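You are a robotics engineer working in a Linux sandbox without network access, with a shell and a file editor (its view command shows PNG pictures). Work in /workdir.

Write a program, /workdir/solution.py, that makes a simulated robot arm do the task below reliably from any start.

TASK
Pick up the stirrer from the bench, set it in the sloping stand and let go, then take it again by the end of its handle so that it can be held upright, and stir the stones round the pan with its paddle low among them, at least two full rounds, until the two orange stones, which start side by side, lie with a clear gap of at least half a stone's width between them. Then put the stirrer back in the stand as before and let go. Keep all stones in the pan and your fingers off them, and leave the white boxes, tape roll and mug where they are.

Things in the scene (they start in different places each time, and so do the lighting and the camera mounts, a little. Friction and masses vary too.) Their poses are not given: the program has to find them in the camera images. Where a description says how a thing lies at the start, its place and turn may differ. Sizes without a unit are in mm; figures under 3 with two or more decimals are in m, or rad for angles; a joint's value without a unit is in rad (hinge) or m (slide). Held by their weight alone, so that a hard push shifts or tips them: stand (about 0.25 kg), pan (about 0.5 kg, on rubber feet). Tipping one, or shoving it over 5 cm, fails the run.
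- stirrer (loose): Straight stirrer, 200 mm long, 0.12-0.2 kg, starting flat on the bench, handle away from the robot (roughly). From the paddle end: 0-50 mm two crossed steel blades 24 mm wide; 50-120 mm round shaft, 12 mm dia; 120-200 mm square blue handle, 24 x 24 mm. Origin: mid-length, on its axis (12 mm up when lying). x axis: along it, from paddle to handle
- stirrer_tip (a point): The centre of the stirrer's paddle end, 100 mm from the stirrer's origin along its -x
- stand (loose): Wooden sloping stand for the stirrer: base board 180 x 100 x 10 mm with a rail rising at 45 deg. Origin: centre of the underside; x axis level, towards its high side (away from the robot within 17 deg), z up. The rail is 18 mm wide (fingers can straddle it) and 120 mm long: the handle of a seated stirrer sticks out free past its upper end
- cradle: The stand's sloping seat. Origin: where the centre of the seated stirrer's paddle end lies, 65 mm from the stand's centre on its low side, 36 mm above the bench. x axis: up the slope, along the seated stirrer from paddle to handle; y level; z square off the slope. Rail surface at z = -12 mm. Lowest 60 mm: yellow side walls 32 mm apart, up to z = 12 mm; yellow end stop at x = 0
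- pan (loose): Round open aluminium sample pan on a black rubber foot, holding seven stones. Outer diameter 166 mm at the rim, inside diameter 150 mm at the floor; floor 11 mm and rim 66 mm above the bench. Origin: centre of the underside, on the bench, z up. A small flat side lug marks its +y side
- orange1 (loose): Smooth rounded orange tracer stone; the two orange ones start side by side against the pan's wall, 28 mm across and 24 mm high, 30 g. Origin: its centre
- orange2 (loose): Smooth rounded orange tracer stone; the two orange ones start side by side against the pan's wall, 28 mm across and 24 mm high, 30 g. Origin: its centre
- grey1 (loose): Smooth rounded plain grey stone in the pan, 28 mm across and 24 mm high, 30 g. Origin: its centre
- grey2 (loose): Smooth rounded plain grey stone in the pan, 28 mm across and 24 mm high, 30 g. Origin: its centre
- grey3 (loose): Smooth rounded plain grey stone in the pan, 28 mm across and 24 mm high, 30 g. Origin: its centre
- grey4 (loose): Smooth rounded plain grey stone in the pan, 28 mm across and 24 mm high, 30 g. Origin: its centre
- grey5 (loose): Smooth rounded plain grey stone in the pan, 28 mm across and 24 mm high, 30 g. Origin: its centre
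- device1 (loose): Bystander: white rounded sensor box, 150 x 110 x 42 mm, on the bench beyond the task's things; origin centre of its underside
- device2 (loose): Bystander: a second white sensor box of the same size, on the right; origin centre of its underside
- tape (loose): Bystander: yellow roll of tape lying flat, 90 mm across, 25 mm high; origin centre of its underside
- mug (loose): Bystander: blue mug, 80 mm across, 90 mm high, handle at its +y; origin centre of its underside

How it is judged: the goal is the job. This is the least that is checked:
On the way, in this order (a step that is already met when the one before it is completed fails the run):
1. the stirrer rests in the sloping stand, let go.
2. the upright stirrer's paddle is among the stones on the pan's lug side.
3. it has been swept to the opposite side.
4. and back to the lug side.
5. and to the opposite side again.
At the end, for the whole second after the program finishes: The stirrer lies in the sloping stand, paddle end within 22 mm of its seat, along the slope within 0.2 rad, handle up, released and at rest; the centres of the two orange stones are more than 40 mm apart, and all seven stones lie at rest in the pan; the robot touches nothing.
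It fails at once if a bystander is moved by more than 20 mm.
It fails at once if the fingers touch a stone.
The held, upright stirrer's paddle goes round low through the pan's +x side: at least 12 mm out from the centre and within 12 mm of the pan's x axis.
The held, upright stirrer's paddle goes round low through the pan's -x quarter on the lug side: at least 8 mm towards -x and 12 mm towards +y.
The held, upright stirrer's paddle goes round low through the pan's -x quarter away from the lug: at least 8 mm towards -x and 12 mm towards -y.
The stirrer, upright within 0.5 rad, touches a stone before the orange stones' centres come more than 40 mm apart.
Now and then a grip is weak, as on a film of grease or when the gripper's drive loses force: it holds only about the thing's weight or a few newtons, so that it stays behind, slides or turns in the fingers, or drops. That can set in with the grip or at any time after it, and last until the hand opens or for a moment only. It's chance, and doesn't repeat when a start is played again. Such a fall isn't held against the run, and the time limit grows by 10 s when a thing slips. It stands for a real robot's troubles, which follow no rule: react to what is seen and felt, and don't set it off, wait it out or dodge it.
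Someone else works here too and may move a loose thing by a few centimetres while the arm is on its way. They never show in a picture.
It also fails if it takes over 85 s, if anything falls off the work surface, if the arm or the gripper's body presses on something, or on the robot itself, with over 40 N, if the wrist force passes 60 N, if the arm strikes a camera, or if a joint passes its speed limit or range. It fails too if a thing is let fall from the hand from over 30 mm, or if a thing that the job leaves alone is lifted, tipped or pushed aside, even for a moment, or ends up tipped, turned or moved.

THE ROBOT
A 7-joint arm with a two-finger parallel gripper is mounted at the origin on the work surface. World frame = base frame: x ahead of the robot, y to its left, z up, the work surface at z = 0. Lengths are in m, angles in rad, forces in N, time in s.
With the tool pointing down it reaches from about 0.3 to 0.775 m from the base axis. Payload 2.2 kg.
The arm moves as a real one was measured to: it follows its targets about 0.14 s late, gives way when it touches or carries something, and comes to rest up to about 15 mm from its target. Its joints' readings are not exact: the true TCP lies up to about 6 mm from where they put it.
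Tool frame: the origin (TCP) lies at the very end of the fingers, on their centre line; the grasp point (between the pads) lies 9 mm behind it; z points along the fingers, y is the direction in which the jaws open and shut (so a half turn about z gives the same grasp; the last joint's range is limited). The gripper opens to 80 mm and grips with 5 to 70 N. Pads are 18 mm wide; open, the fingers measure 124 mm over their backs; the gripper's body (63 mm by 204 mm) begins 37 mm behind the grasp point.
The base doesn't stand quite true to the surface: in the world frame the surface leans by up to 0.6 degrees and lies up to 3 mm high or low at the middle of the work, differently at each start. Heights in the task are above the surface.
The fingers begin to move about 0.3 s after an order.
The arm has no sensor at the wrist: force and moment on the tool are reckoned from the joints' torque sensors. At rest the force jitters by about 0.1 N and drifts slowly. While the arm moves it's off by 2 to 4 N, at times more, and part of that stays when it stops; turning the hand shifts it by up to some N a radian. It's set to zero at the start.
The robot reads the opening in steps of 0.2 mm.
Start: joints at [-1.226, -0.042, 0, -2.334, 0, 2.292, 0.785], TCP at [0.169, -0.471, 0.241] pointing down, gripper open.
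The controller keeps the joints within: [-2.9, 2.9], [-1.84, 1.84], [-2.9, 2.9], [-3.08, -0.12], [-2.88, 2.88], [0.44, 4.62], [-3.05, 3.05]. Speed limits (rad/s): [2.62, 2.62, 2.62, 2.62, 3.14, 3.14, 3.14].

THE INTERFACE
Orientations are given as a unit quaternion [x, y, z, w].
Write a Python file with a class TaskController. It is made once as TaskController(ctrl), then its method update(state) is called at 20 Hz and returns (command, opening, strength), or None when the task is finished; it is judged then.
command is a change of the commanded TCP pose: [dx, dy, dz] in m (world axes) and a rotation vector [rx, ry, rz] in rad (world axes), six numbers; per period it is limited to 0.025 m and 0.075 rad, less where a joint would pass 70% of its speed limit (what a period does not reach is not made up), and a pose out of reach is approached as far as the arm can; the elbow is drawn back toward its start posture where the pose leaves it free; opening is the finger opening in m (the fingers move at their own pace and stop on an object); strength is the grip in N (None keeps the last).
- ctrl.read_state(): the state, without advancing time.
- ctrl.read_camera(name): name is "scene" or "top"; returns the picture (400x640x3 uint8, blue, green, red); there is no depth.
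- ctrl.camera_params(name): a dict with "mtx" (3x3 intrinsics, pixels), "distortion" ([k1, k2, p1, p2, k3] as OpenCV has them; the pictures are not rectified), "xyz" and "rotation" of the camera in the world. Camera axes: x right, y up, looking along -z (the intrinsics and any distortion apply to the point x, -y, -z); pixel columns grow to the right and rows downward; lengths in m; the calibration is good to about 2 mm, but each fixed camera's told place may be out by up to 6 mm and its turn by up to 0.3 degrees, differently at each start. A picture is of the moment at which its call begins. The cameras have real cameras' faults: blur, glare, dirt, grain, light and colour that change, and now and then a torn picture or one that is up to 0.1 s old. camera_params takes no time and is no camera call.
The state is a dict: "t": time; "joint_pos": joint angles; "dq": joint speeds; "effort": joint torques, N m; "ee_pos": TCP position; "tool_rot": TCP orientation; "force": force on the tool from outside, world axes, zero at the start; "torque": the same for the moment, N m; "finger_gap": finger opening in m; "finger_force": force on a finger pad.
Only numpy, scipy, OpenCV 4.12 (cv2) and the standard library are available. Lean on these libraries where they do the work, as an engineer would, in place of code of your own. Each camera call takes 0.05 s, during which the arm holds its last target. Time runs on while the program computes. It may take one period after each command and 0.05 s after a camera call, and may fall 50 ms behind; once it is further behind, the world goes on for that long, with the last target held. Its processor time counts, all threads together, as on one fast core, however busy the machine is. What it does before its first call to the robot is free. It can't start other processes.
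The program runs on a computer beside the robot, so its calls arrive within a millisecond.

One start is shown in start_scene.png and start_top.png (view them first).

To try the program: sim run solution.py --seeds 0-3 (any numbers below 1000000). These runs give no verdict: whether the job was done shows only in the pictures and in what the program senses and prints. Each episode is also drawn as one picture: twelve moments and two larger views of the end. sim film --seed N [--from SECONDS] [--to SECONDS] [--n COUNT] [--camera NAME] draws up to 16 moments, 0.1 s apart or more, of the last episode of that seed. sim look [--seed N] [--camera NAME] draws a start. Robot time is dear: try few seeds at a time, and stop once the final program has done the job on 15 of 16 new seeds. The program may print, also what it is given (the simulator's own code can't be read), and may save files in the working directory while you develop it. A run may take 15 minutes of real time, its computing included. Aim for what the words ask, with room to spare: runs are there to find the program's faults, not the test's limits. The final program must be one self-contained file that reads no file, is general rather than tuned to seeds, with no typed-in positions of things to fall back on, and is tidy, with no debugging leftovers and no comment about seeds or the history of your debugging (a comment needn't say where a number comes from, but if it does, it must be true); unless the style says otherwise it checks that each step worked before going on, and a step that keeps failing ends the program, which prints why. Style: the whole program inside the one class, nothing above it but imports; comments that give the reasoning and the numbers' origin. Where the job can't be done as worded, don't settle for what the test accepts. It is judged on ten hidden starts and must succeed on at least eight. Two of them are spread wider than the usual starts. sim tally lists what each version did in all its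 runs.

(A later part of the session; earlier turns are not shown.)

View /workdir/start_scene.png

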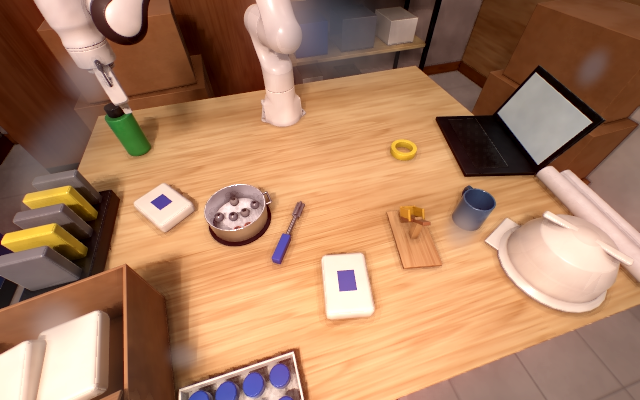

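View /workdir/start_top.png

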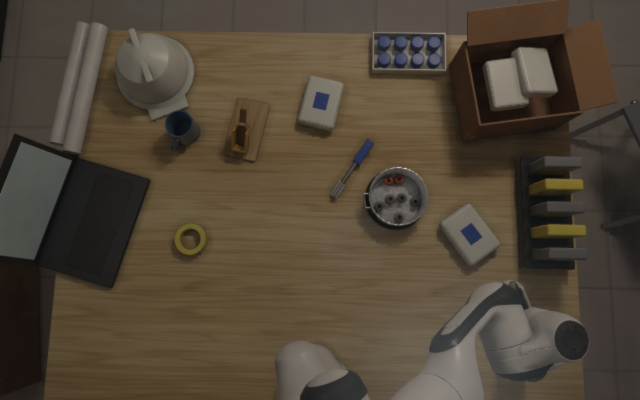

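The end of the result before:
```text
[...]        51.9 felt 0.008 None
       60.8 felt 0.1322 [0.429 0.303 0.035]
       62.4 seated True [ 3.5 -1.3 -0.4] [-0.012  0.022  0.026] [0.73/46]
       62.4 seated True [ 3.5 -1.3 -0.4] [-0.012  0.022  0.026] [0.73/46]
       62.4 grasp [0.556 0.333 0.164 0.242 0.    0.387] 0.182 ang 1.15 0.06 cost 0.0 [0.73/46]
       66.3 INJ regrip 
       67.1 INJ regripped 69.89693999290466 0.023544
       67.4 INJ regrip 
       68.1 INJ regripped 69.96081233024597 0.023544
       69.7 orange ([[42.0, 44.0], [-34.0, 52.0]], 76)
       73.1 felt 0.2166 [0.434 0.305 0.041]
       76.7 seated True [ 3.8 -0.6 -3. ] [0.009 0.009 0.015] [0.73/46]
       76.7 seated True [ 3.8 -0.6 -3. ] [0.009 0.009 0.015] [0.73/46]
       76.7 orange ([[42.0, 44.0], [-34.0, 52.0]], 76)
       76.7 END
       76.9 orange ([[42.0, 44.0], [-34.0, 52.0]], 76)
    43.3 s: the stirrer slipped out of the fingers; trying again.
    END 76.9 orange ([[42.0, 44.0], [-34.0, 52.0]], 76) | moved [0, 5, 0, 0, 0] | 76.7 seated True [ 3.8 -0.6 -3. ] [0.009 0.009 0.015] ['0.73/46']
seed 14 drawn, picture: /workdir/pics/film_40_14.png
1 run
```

```bash
cd /workdir && wc -l solution.py && sed -n 1,460p solution.py
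```

```bash
cd /workdir && sed -n 460,900p solution.py
```

```bash
cd /workdir && sed -n 900,1400p solution.py; cat dev/go.py dev/wrap.py dev/ed.py
```

```text
1275 solution.py
from collections import deque
from contextlib import suppress
from itertools import product
from types import SimpleNamespace

import cv2
import numpy as np
from scipy.interpolate import make_interp_spline
from scipy.ndimage import uniform_filter1d
from scipy.optimize import differential_evolution, least_squares
from scipy.spatial import KDTree
from scipy.spatial.transform import Rotation


class TaskController:
    """Set the stirrer in its stand, take it by the end, stir, and put it back.

    Things are found by matching their edges in both cameras. The job is a
    generator that yields one command per period. A step that finds it has not
    worked raises Setback, and the job goes on from wherever the stirrer then is.

    A hand pose is (x, y, z, yaw, roll, pitch) of the grasp point. The hand's z axis
    points back along the wrist, so with all angles zero the fingers point down.
    A stirrer pose is (tip, axes), with x from paddle to handle.
    """

    class Setback(Exception):
        """A step did not work, but may be tried again."""

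    # From the task description (m, rad, s, N).
    PERIOD = 0.05
    TIME_LIMIT = 85
    SEAT = np.array([-0.065, 0, 0.036])  # the seated tip, in the stand's frame
    SLOPE = np.pi / 4
    PAN_FLOOR, PAN_RIM = 0.011, 0.066
    HANDLE_MIDDLE = 0.160  # from the tip
    PAD_DEPTH = 0.009  # from the TCP back to the grasp point
    WEIGHT = 1.6  # of a stirrer of middling mass
    FIRM, LOOSE = 70, 5  # the gripper's strongest and weakest grips
    JOINT_RANGE = np.array([[-2.9, 2.9], [-1.84, 1.84], [-2.9, 2.9], [-3.08, -0.12],
                            [-2.88, 2.88], [0.44, 4.62], [-3.05, 3.05]])
    JOINT_SPEED = np.array([2.62] * 4 + [3.14] * 3)

    # A Franka arm's (a, d, sin alpha) and flange-to-TCP length; with them the
    # joint readings reproduce the reported TCP.
    LINKS = ((0, 0.333, 0), (0, 0, -1), (0, 0.316, 1), (0.0825, 0, 1),
             (-0.0825, 0.384, -1), (0, 0, 1), (0.088, 0.107, 1))
    TOOL_LENGTH = 0.1122
    # The arm behaves as springs in the joints and at the flange that pull against
    # dry friction in the joints. These values were fitted to recorded moves.
    JOINT_SPRING = np.array([27, 9, 43, 15, 29, 8, 9])
    FLANGE_SPRING = np.repeat([208, 16], 3)
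    JOINT_FRICTION = np.array([0.64, 0.65, 0.32, 0.48, 0.66, 0.15, 0.36])

    WORK_AREA = ((0.2, 0.88), (-0.58, 0.58))  # the x and y range that is searched
    # Blue, green, red -> brightness, blueness, redness. Brightness counts less,
    # as shadows and wood grain are mostly that.
    OPPONENT = np.array([[0.1, 0.2, 0.2], [0.6, -0.3, -0.3], [0, -1, 1]])
    EDGE_STEP = 0.006  # about two pixels
    CLEAR_STEP = 0.08  # the colour step that counts as half an edge
    FOUND = 0.38  # the least match of the stirrer that is believed
    IN_VIEW = 17  # the least of its outline that must show, of about 40 points per camera
    SHARP = 0.04  # the least by which a fit of another thing must beat its surroundings

    SAFE_HEIGHT = 0.145  # 30 mm over the tallest thing, the top of the stand's rail
    LOOKOUT = np.array([0.3, 0, 0.3, 0, 0, 0])  # a hand pose from which the arm hides little
    # Stones at the wall fill the ring from 47 to 75 mm, and the blades reach 12 mm.
    # The rounds just brush them: further out they wedge, and the light pan slides.
    STIR_RADIUS = 0.033
    # (radius, angle from the gap): out between the orange stones, then along the wall
    # with each in turn. Beyond 45 degrees the crossed blades only push at the wall.
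    PARTING = ((0.028, 0), (0.042, 0), (0.05, -0.25), (0.05, -0.5), (0.05, -0.75),
               (0.05, -0.25), (0.05, 0.25), (0.05, 0.5), (0.05, 0.75), (0.038, 0.75))
    STIR_HEIGHT = 0.005  # of the tip over the floor, under the stones' widest part
    ROUNDS = 3  # so that each side is passed at least twice, wherever they begin
    APART = 0.045  # centres: 28 mm of stone, the 14 mm gap, and a pixel's worth of doubt

    def __init__(self, ctrl):
        cv2.setNumThreads(1)
        self._build_things()
        self.ctrl = ctrl
        self.cams = self.top, self.scene = [self._camera(name) for name in ("top", "scene")]
        self.state = None
        self.offset = np.zeros(3)  # where the cameras see the hand, less where the arm reports it
        self.calibrated = False
        self.stirrer = None  # its pose when last seen lying or resting
        self.hold = None  # how it sits between the fingers
        self.opening, self.strength = 0.08, self.FIRM
        self.targets = deque(maxlen=5)  # the latest hand poses asked for, in the arm's frame
        self.lead = np.zeros(6)  # by how much the commanded pose is ahead of the last of them
        self.steady_lead = np.zeros(6)  # the share of that which comes from summing errors
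        self.error = np.zeros(6)  # of the hand, one period ago
        self.pan_drift = np.zeros(3)  # what self.offset lacks at the pan
        self.pan_yaw = 0.0  # the way the hand faces there
        self.rounds = 0  # rounds stirred with a sound grip
        self.stirred = False
        self.job = self._job()

    def update(self, state):
        self.state = state
        try:
            return next(self.job, None)
        except (RuntimeError, self.Setback) as reason:
            print(f"Stopped: {reason}.")
            return None

    # ------------------------------------------------------------------ the job

    def _job(self):
        self.targets.extend([self._pose(*self._hand())] * self.targets.maxlen)
        self._survey()
        self._find_stirrer(anyhow=False)
        setbacks = []
        recover = False
        while True:
            try:
                if recover:
                    yield from self._recover()
                    recover = False
                if not self.hold:
                    seated = self._is_seated()
                    if seated and self.stirred:
                        # A fall of the stirrer may have moved the stones since.
                        self.stirred = (yield from self._inspect_pan())[0] > self.APART - 0.002
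                        if self.stirred:
                            return
                    yield from self._pick(by_end=seated)
                    if seated:
                        yield from self._stir()
                yield from self._seat()
            except self.Setback as reason:
                setbacks.append(str(reason))
                if setbacks.count(str(reason)) > 3 or len(setbacks) > 8:
                    raise RuntimeError(f"too many setbacks, the last being that {reason}")
                print(f"{self.state['t']:.1f} s: {reason}; trying again.")
                recover = True

    def _recover(self):
        """Get clear and, unless the stirrer is still held, find it again."""
        yield from self._halt(self._pose(*self._hand()))
        if self.hold:
            self.strength = self.FIRM
            yield from self._move(self._raised(self._target()), speed=0.2)
            yield from self._settle(0.003)
            self._see_hold(0.01)
            return
        self.stirrer = None
        if self.opening < 0.04:
            yield from self._fingers(0.046)
            seat, cradle = self._cradle()
            if np.linalg.norm(self._hand()[0] - seat - cradle @ [0.18, 0, 0.03]) < 0.07:
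                with suppress(self.Setback):  # it has probably stayed in the stand
                    return (yield from self._step_back())
        yield from self._travel(self.LOOKOUT)
        yield from self._wait(0.2)
        self._look()
        for thing in self.things:
            self._has_moved(thing)
        self._find_stirrer(anyhow=True)

    def _plan_grasp(self, by_end):
        """The best grasp that is clear of other things and within reach, here and
        in the stand. The hand's body is wide and comes lower than the pan's rim,
        so it may have to shift along the handle, roll away or twist."""
        tip, axes = self.stirrer
        axes = max((axes @ self._turn("x", n * np.pi / 2) for n in range(4)), key=lambda a: a[2, 2])
        roll = np.arctan2(axes[2, 1], axes[2, 2])
        if abs(roll) < 0.3:  # too little to tell from level in the pictures
            axes = axes @ self._turn("x", -roll)
        lug = self._ring_edge(0.1, 0.058)[:, 0] + np.r_[self.pan.pose[:2], 0]  # wherever it is
        points = np.vstack([lug] + [t.edges[:, 0] @ a.T + o for t in self.things
                                    for o, a in [self._frame(t.pose)]])
        points = points[np.linalg.norm(points - tip - self.HANDLE_MIDDLE * axes[:, 0], axis=1) < 0.18]
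        corners = np.array(list(product((-0.032, 0.032), np.linspace(-0.102, 0.102, 7), [0.037])))
        solids = self._bench_solids() + [self._box((0, 1000), (-1000, 1000), (-100, 0))]

        # (value, cost). The angle is the stirrer's slope when the hand points down:
        # the first choices split the hand's tilt evenly between here and the next place.
        if by_end:
            places = [(0.182, 0)]
            angles = [(a, abs(a - 1.15)) for a in np.arange(0.55, 1.16, 0.1)]
        else:
            places = [(0.136, 0), (0.152, 0.3), (0.168, 0.6), (0.184, 1)]  # near its middle is steadiest
            slope = np.arcsin(axes[2, 0])
            angles = [(slope + tilt, 1.5 * abs(slope + tilt - 0.25))
                      for tilt in (-0.7, -0.45, -0.2, 0, 0.25, 0.5)]
        rolls = [(0, 0), (-0.14, 0.5), (0.14, 0.5), (-0.28, 1), (0.28, 1)]
        twists = [(0, 0), (-0.35, 2), (0.35, 2)]
        openings = [(0.06, 0), (0.046, 0.6)]
        choices = sorted(product(places, angles, rolls, twists, openings),
                         key=lambda choice: sum(cost for _, cost in choice))
        hands = {opening: self._hand_solids(opening) for opening, _ in openings}
        on_bench = (tip + self.HANDLE_MIDDLE * axes[:, 0])[2] < 0.019
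        best, reach = None, {}
        for choice in choices:
            (place, angle, roll, twist, opening), costs = zip(*choice)
            if best and sum(costs) >= best.cost:
                break
            point = tip + place * axes[:, 0]
            closed = axes @ self._turn("ZX", [twist, roll])  # closing turns the stirrer to this
            hand = closed @ self._turn("y", angle)
            # The grasp point's height when the lowest corner of a finger meets the bench.
            landed = np.abs(hand[2]) @ [0.009, opening / 2 + 0.006, self.PAD_DEPTH]
            lowest = np.r_[point[:2], landed] if on_bench else point
            room = min(self._distance((points - lowest) @ hand, hands[opening]).min(initial=1),
                       self._distance(lowest + corners @ hand.T, solids).min())
            if twist:
                paddle = point - np.c_[[place, place - 0.05]] * closed[:, 0]
                room = min(room, self._distance(paddle, solids[:-1]).min() - 0.012)
            cost = sum(costs) + 300 * max(0, 0.016 - room)  # cameras and arm may be this far off
            if room < 0 or (best and cost >= best.cost):
                continue
            hold = SimpleNamespace(point=np.array([place, 0, 0]), angle=angle, axes=closed,
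                                   slips=0, regrips=0, misses=0)
            pose = self._pose(np.r_[point[:2], max(point[2], landed + 0.0015)], hand)
            if (place, angle, twist) not in reach:
                seated = self._carrying(*self._cradle(), hold)
                reach[place, angle, twist] = all(self._ease(self._shifted(p, z=0.05)) > 0
                                                 for p in (pose, seated))
            if reach[place, angle, twist]:
                best = SimpleNamespace(pose=pose, hold=hold, opening=opening, cost=cost, room=room,
                                       point=point, landed=landed if on_bench else None)
        if not best:
            raise self.Setback("the stirrer lies where the hand can't get at it")
        return best

    def _scene_changed(self):
        """A last look before a grasp, as somebody may have moved something."""
        self._look()
        row = self._free_row(*self.stirrer)
        moved = [self._has_moved(thing) for thing in self.things
                 if np.linalg.norm(thing.pose[:2] - row[:2]) < 0.28]
        _, match, count = self._fit_stirrer(self._free_poses, row, (0.001, 0.001, 0, 0, 0, 0))
        fit = self._fit_free(row, (0.05, 0.05, 0, 0.4, 0, 0), 600)
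        if max(match, fit.match) < self.FOUND and count > self.IN_VIEW:
            raise self.Setback("the stirrer is no longer where it was")
        shift = (self._free_row(*fit.pose) - row)[:2], 0.05 * (fit.pose[1] - self.stirrer[1])[:, 0]
        if np.linalg.norm(np.concatenate(shift)) > 0.004 and fit.score > 1.1 * (match - 0.2) * count + 0.5:
            self.stirrer = fit.pose
            return True
        return any(moved)

    def _pick(self, by_end):
        """Take the stirrer: by the end of its handle, or wherever suits the stand."""
        for _ in range(3):
            grasp = self._plan_grasp(by_end)
            self.opening, self.strength = grasp.opening, self.FIRM
            near = self._shifted(grasp.pose, *0.035 * self._turn("ZXY", grasp.pose[3:])[:, 2])
            if np.linalg.norm(self._between(self._target(), near)[:2]) < 0.13:
                break  # it has just been seen from here
            # Stop a little short, so that the scene camera still sees under the hand.
            yield from self._travel(self._raised(self._shifted(near, x=-0.04, z=0.04)))
            yield from self._wait(0.1)
            if not self._scene_changed():
                break
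        above = self._raised(self._shifted(near, z=0.01))
        if (yield from self._move(above, near, speed=0.16, until=self._pushed_up())):
            raise self.Setback("the hand met something on its way down")
        yield from self._settle(0.0015)
        hold = grasp.hold
        if grasp.landed:
            # On the bench: feel for it, as its height is only known to several mm.
            yield from self._move(self._shifted(grasp.pose, z=0.02), speed=0.06, ease=3)
            height = yield from self._feel_down(0.04)
            if height is None or height > grasp.landed + 0.011:
                raise self.Setback("the fingers did not come down on the bench beside the handle")
            self.offset[2] += grasp.landed - height
            yield from self._move(grasp.pose, speed=0.03, ease=1)
        else:
            if (yield from self._move(grasp.pose, speed=0.05, ease=3, until=self._pushed_up())):
                raise self.Setback("the fingers met something beside the handle")
            yield from self._settle(0.0015, 0.5)
        yield from self._fingers(0)
        if not 0.02 < self.state["finger_gap"] < 0.029:
            raise self.Setback("the fingers did not close on the 24 mm handle")
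        hold.point = hold.point + (self._hand()[0] - grasp.point) @ hold.axes * [1, 0, 1]
        self.hold = hold
        yield from self._lift(by_end)

    def _lift(self, from_stand):
        """Lift the stirrer a little, tilt it into the scene camera's view, and check
        that it has come along properly."""
        def weak_at_once():
            return self._grip_is_weak() and self._hand()[0][2] < start[2] + 0.01

        start = self._target()
        lifted = self._shifted(start, z=0.03)
        tip, axes = self._stirrer_now()
        tilt = np.clip(start[5] + 0.35, 0, 1.3 - np.arcsin(axes[2, 0]))
        shown = self._carrying(tip + [0, 0, 0.03], axes @ self._turn("y", -tilt))
        if not from_stand:
            shown[:2] = start[:2]  # straight up, as there may be things close by
        for _ in range(3):
            if not (yield from self._move(lifted, shown, speed=0.14, ease=4, until=weak_at_once)):
                break
            yield from self._move(start, speed=0.1, ease=2, until=self._pushed_up())
            yield from self._regrip()
        yield from self._settle(0.003)
        self._see_hold(0.01)
        # From the stand it now hangs upright, and can be gripped afresh in the pan.
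        if (self.hold.slips or self._grip_is_weak()) and not from_stand:
            self.strength = self.LOOSE  # the pads become a hinge, so that it lies down again
            yield from self._move(lifted, start, speed=0.1, until=self._pushed_up())
            self.hold = None
            raise self.Setback("the grip did not hold the stirrer")

    def _regrip(self):
        """Renew a failed grip while the stirrer rests on something. The fingers are
        off it for only a third of a second, so that it stays as it is."""
        self.opening = 0.05
        yield from self._wait(0.15)
        yield from self._fingers(0)
        self.hold.slips = 0
        self.hold.regrips += 1
        if self.hold.regrips > 3:
            raise self.Setback("the grip keeps failing")

    def _grip_is_weak(self):
        return self.state["finger_force"] < self.strength / 3

    def _pushed_up(self):
        """A test for a firm push from below, beyond the 4 N that moving can feign."""
        limit = self.state["force"][2] + 8
        return lambda: self.state["force"][2] > limit

    def _over_seat(self, slope, height):
        """The hand pose that holds the stirrer at a slope, `height` above where its
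        paddle would rest in the corner between rail and end stop."""
        seat, cradle = self._cradle()
        # Aim 4 mm short of the stop; after landing on a wall, try to either side.
        corner = seat + cradle @ [0.004, (0, 0.003, -0.003)[self.hold.misses % 3], -0.012]
        tip = corner + cradle @ self._turn("y", slope - self.SLOPE) @ [0, 0, 0.012]
        return self._carrying(tip + [0, 0, height], cradle @ self._turn("y", self.SLOPE - slope))

    def _seat(self):
        """Lay the held stirrer in the stand, let go and check that it rests there."""
        hold, upright, hover = self.hold, np.pi / 2, 0.044

        def slope():
            """Steep enough for the scene camera to see under the hand. A stirrer that
            has slipped is kept upright, where its weight doesn't turn it."""
            return upright if hold.slips else np.clip(hold.angle + 0.15, self.SLOPE, upright)

        if np.linalg.norm((self._stirrer_now()[0] - self._cradle()[0])[:2]) > 0.03:
            yield from self._travel(self._raised(self._over_seat(slope(), hover)))
            yield from self._settle(0.003)
        self._see_hold(0.01)
        self._has_moved(self.stand)

        # The side walls leave 4 mm either way: less than cameras and arm may be off.
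        # So the stirrer and the stand are seen together, just clear of the walls.
        for _ in range(3):
            if (yield from self._move(self._over_seat(slope(), hover), speed=0.2,
                                      until=self._pushed_up())):
                raise self.Setback("the stirrer met the stand too early")
            yield from self._settle(0.0015)
            slips, drift = hold.slips, self._see_hold(0.01, calibrate=True)
            if not (self._has_moved(self.stand) or hold.slips > slips or np.linalg.norm(drift) > 0.005):
                break
        yield from self._move(self._over_seat(slope(), hover - 0.005), speed=0.05, ease=2)
        yield from self._settle()
        height = yield from self._feel_down(hover + 0.01, speed=0.03, force=3)
        if height is None:  # a weak grip gives way before the touch is felt
            self._see_hold(0.004)
        else:
            self._look()
        self._has_moved(self.stand)
        miss = self._hand()[0] - self._over_seat(slope(), 0)[:3]
        if np.linalg.norm(miss) > 0.013:
            hold.misses += height is not None
            raise self.Setback("the paddle did not come down in the cradle")

        if slope() > self.SLOPE + 0.02:  # lean it over on to the rail
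            arc = np.array([self._over_seat(s, miss[2]) for s in np.linspace(slope(), self.SLOPE, 6)])
            arc[:, :3] += 0.003 * self._cradle()[1][:, 0]  # or the paddle would stick high on the stop
            if hold.slips or not self._ease(arc[-1], -0.7):
                # The hand may not be able to turn all the way, so let the pads hinge.
                self.strength = self.LOOSE
                arc[:, 5] = np.minimum(arc[:, 5], max(arc[0, 5], 0))
            yield from self._move(*arc, speed=0.14, ease=4, until=self._pushed_up())
            yield from self._settle(0.0015)
        yield from self._let_go()
        yield from self._step_back()

    def _let_go(self):
        self.opening = 0.06
        yield from self._wait(0.25)  # the stirrer weighs on the arm until the fingers respond
        self.hold = self.stirrer = None
        yield from self._wait(0.25)
        if self.state["finger_gap"] < 0.03:
            yield from self._fingers(self.opening)

    def _step_back(self):
        """Draw back from the stand until both cameras see the handle, and check it."""
        back = self._shifted(self._target(), *0.04 * self._hand()[1][:, 2])
        seat, cradle = self._cradle()
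        clear = np.r_[seat + cradle @ [0.18, 0, 0.075], back[3], 0, -0.45]
        yield from self._move(back, clear, speed=0.2, ease=4)
        yield from self._wait(0.15)
        self._look()
        self.stirrer = self._cradle()
        self._has_moved(self.stand)
        row, match, _ = self._fit_stirrer(self._free_poses, self._free_row(*self._cradle()),
                                          (0.02, 0.02, 0.02, 0.3, 0.2, 0.8), population=300, pull=3)
        if match < self.FOUND:
            raise self.Setback("the stirrer is not seen in the stand")
        self.stirrer = tuple(part[0] for part in self._free_poses(row[None]))
        if not self._is_seated():
            raise self.Setback("the stirrer does not lie properly in the stand")

    def _inspect_pan(self):
        """The distance between the orange stones, and the orange and grey stones' places."""
        self._has_moved(self.pan)
        orange, grey = self._see_stones()
        if orange is None:  # the arm may be in the way
            yield from self._travel(self._raised(np.r_[self.LOOKOUT[:3], self._target()[3:]]))
            yield from self._settle(0.003)
            self._look(3)
            self._has_moved(self.pan)
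            orange, grey = self._see_stones()
        if orange is None:
            raise self.Setback("the orange stones are not to be seen")
        return np.linalg.norm(orange[0] - orange[1]), orange, grey

    def _stir(self):
        """Stir until the rounds are done and the orange stones are seen to lie apart."""
        for spell in range(4):
            distance, orange, grey = yield from self._inspect_pan()
            # Ask for more than is needed while there is time for another spell.
            spare = 0.007 * (spell < 2 and self.state["t"] < self.TIME_LIMIT - 35)
            self.stirred = self.rounds >= self.ROUNDS and distance > self.APART + spare
            if self.stirred:
                return
            if spell < 3:
                yield from self._stir_spell(orange, grey)
                yield from self._travel(self._raised(self._over_seat(np.pi / 2, 0)))
                yield from self._settle(0.003)
                self._look()
        yield from self._seat()
        raise RuntimeError("the orange stones would not come apart")

    def _in_pan(self, radius, angle, height):
        """The hand pose that holds the stirrer upright, its tip `height` over the floor."""
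        across = radius * np.array([np.cos(angle), np.sin(angle)])
        tip = np.r_[self.pan.pose[:2] + across, self.PAN_FLOOR + height]
        return self._carrying(tip - self.pan_drift, self._turn("ZY", [self.pan_yaw, -np.pi / 2]))

    def _stir_spell(self, orange, grey):
        """Put the paddle in, stir out between the orange stones, and go round."""
        gap = np.arctan2(*orange.mean(0)[::-1])

        # One blade should point into the gap, which leaves a choice of quarter turns.
        merits = {}
        for quarter, miss in product(range(-2, 2), (0, -0.2, 0.2)):
            self.pan_yaw = gap % (np.pi / 2) + quarter * np.pi / 2 + miss
            ease = self._ease(self._in_pan(0, 0, 0))
            merits[self.pan_yaw] = 15 * min(ease, 0.12) - abs(miss) - 0.3 * self.pan_yaw ** 2
        self.pan_yaw = max(merits, key=merits.get)

        # Go in where there is no stone, nor a grey one on the way to the gap.
```

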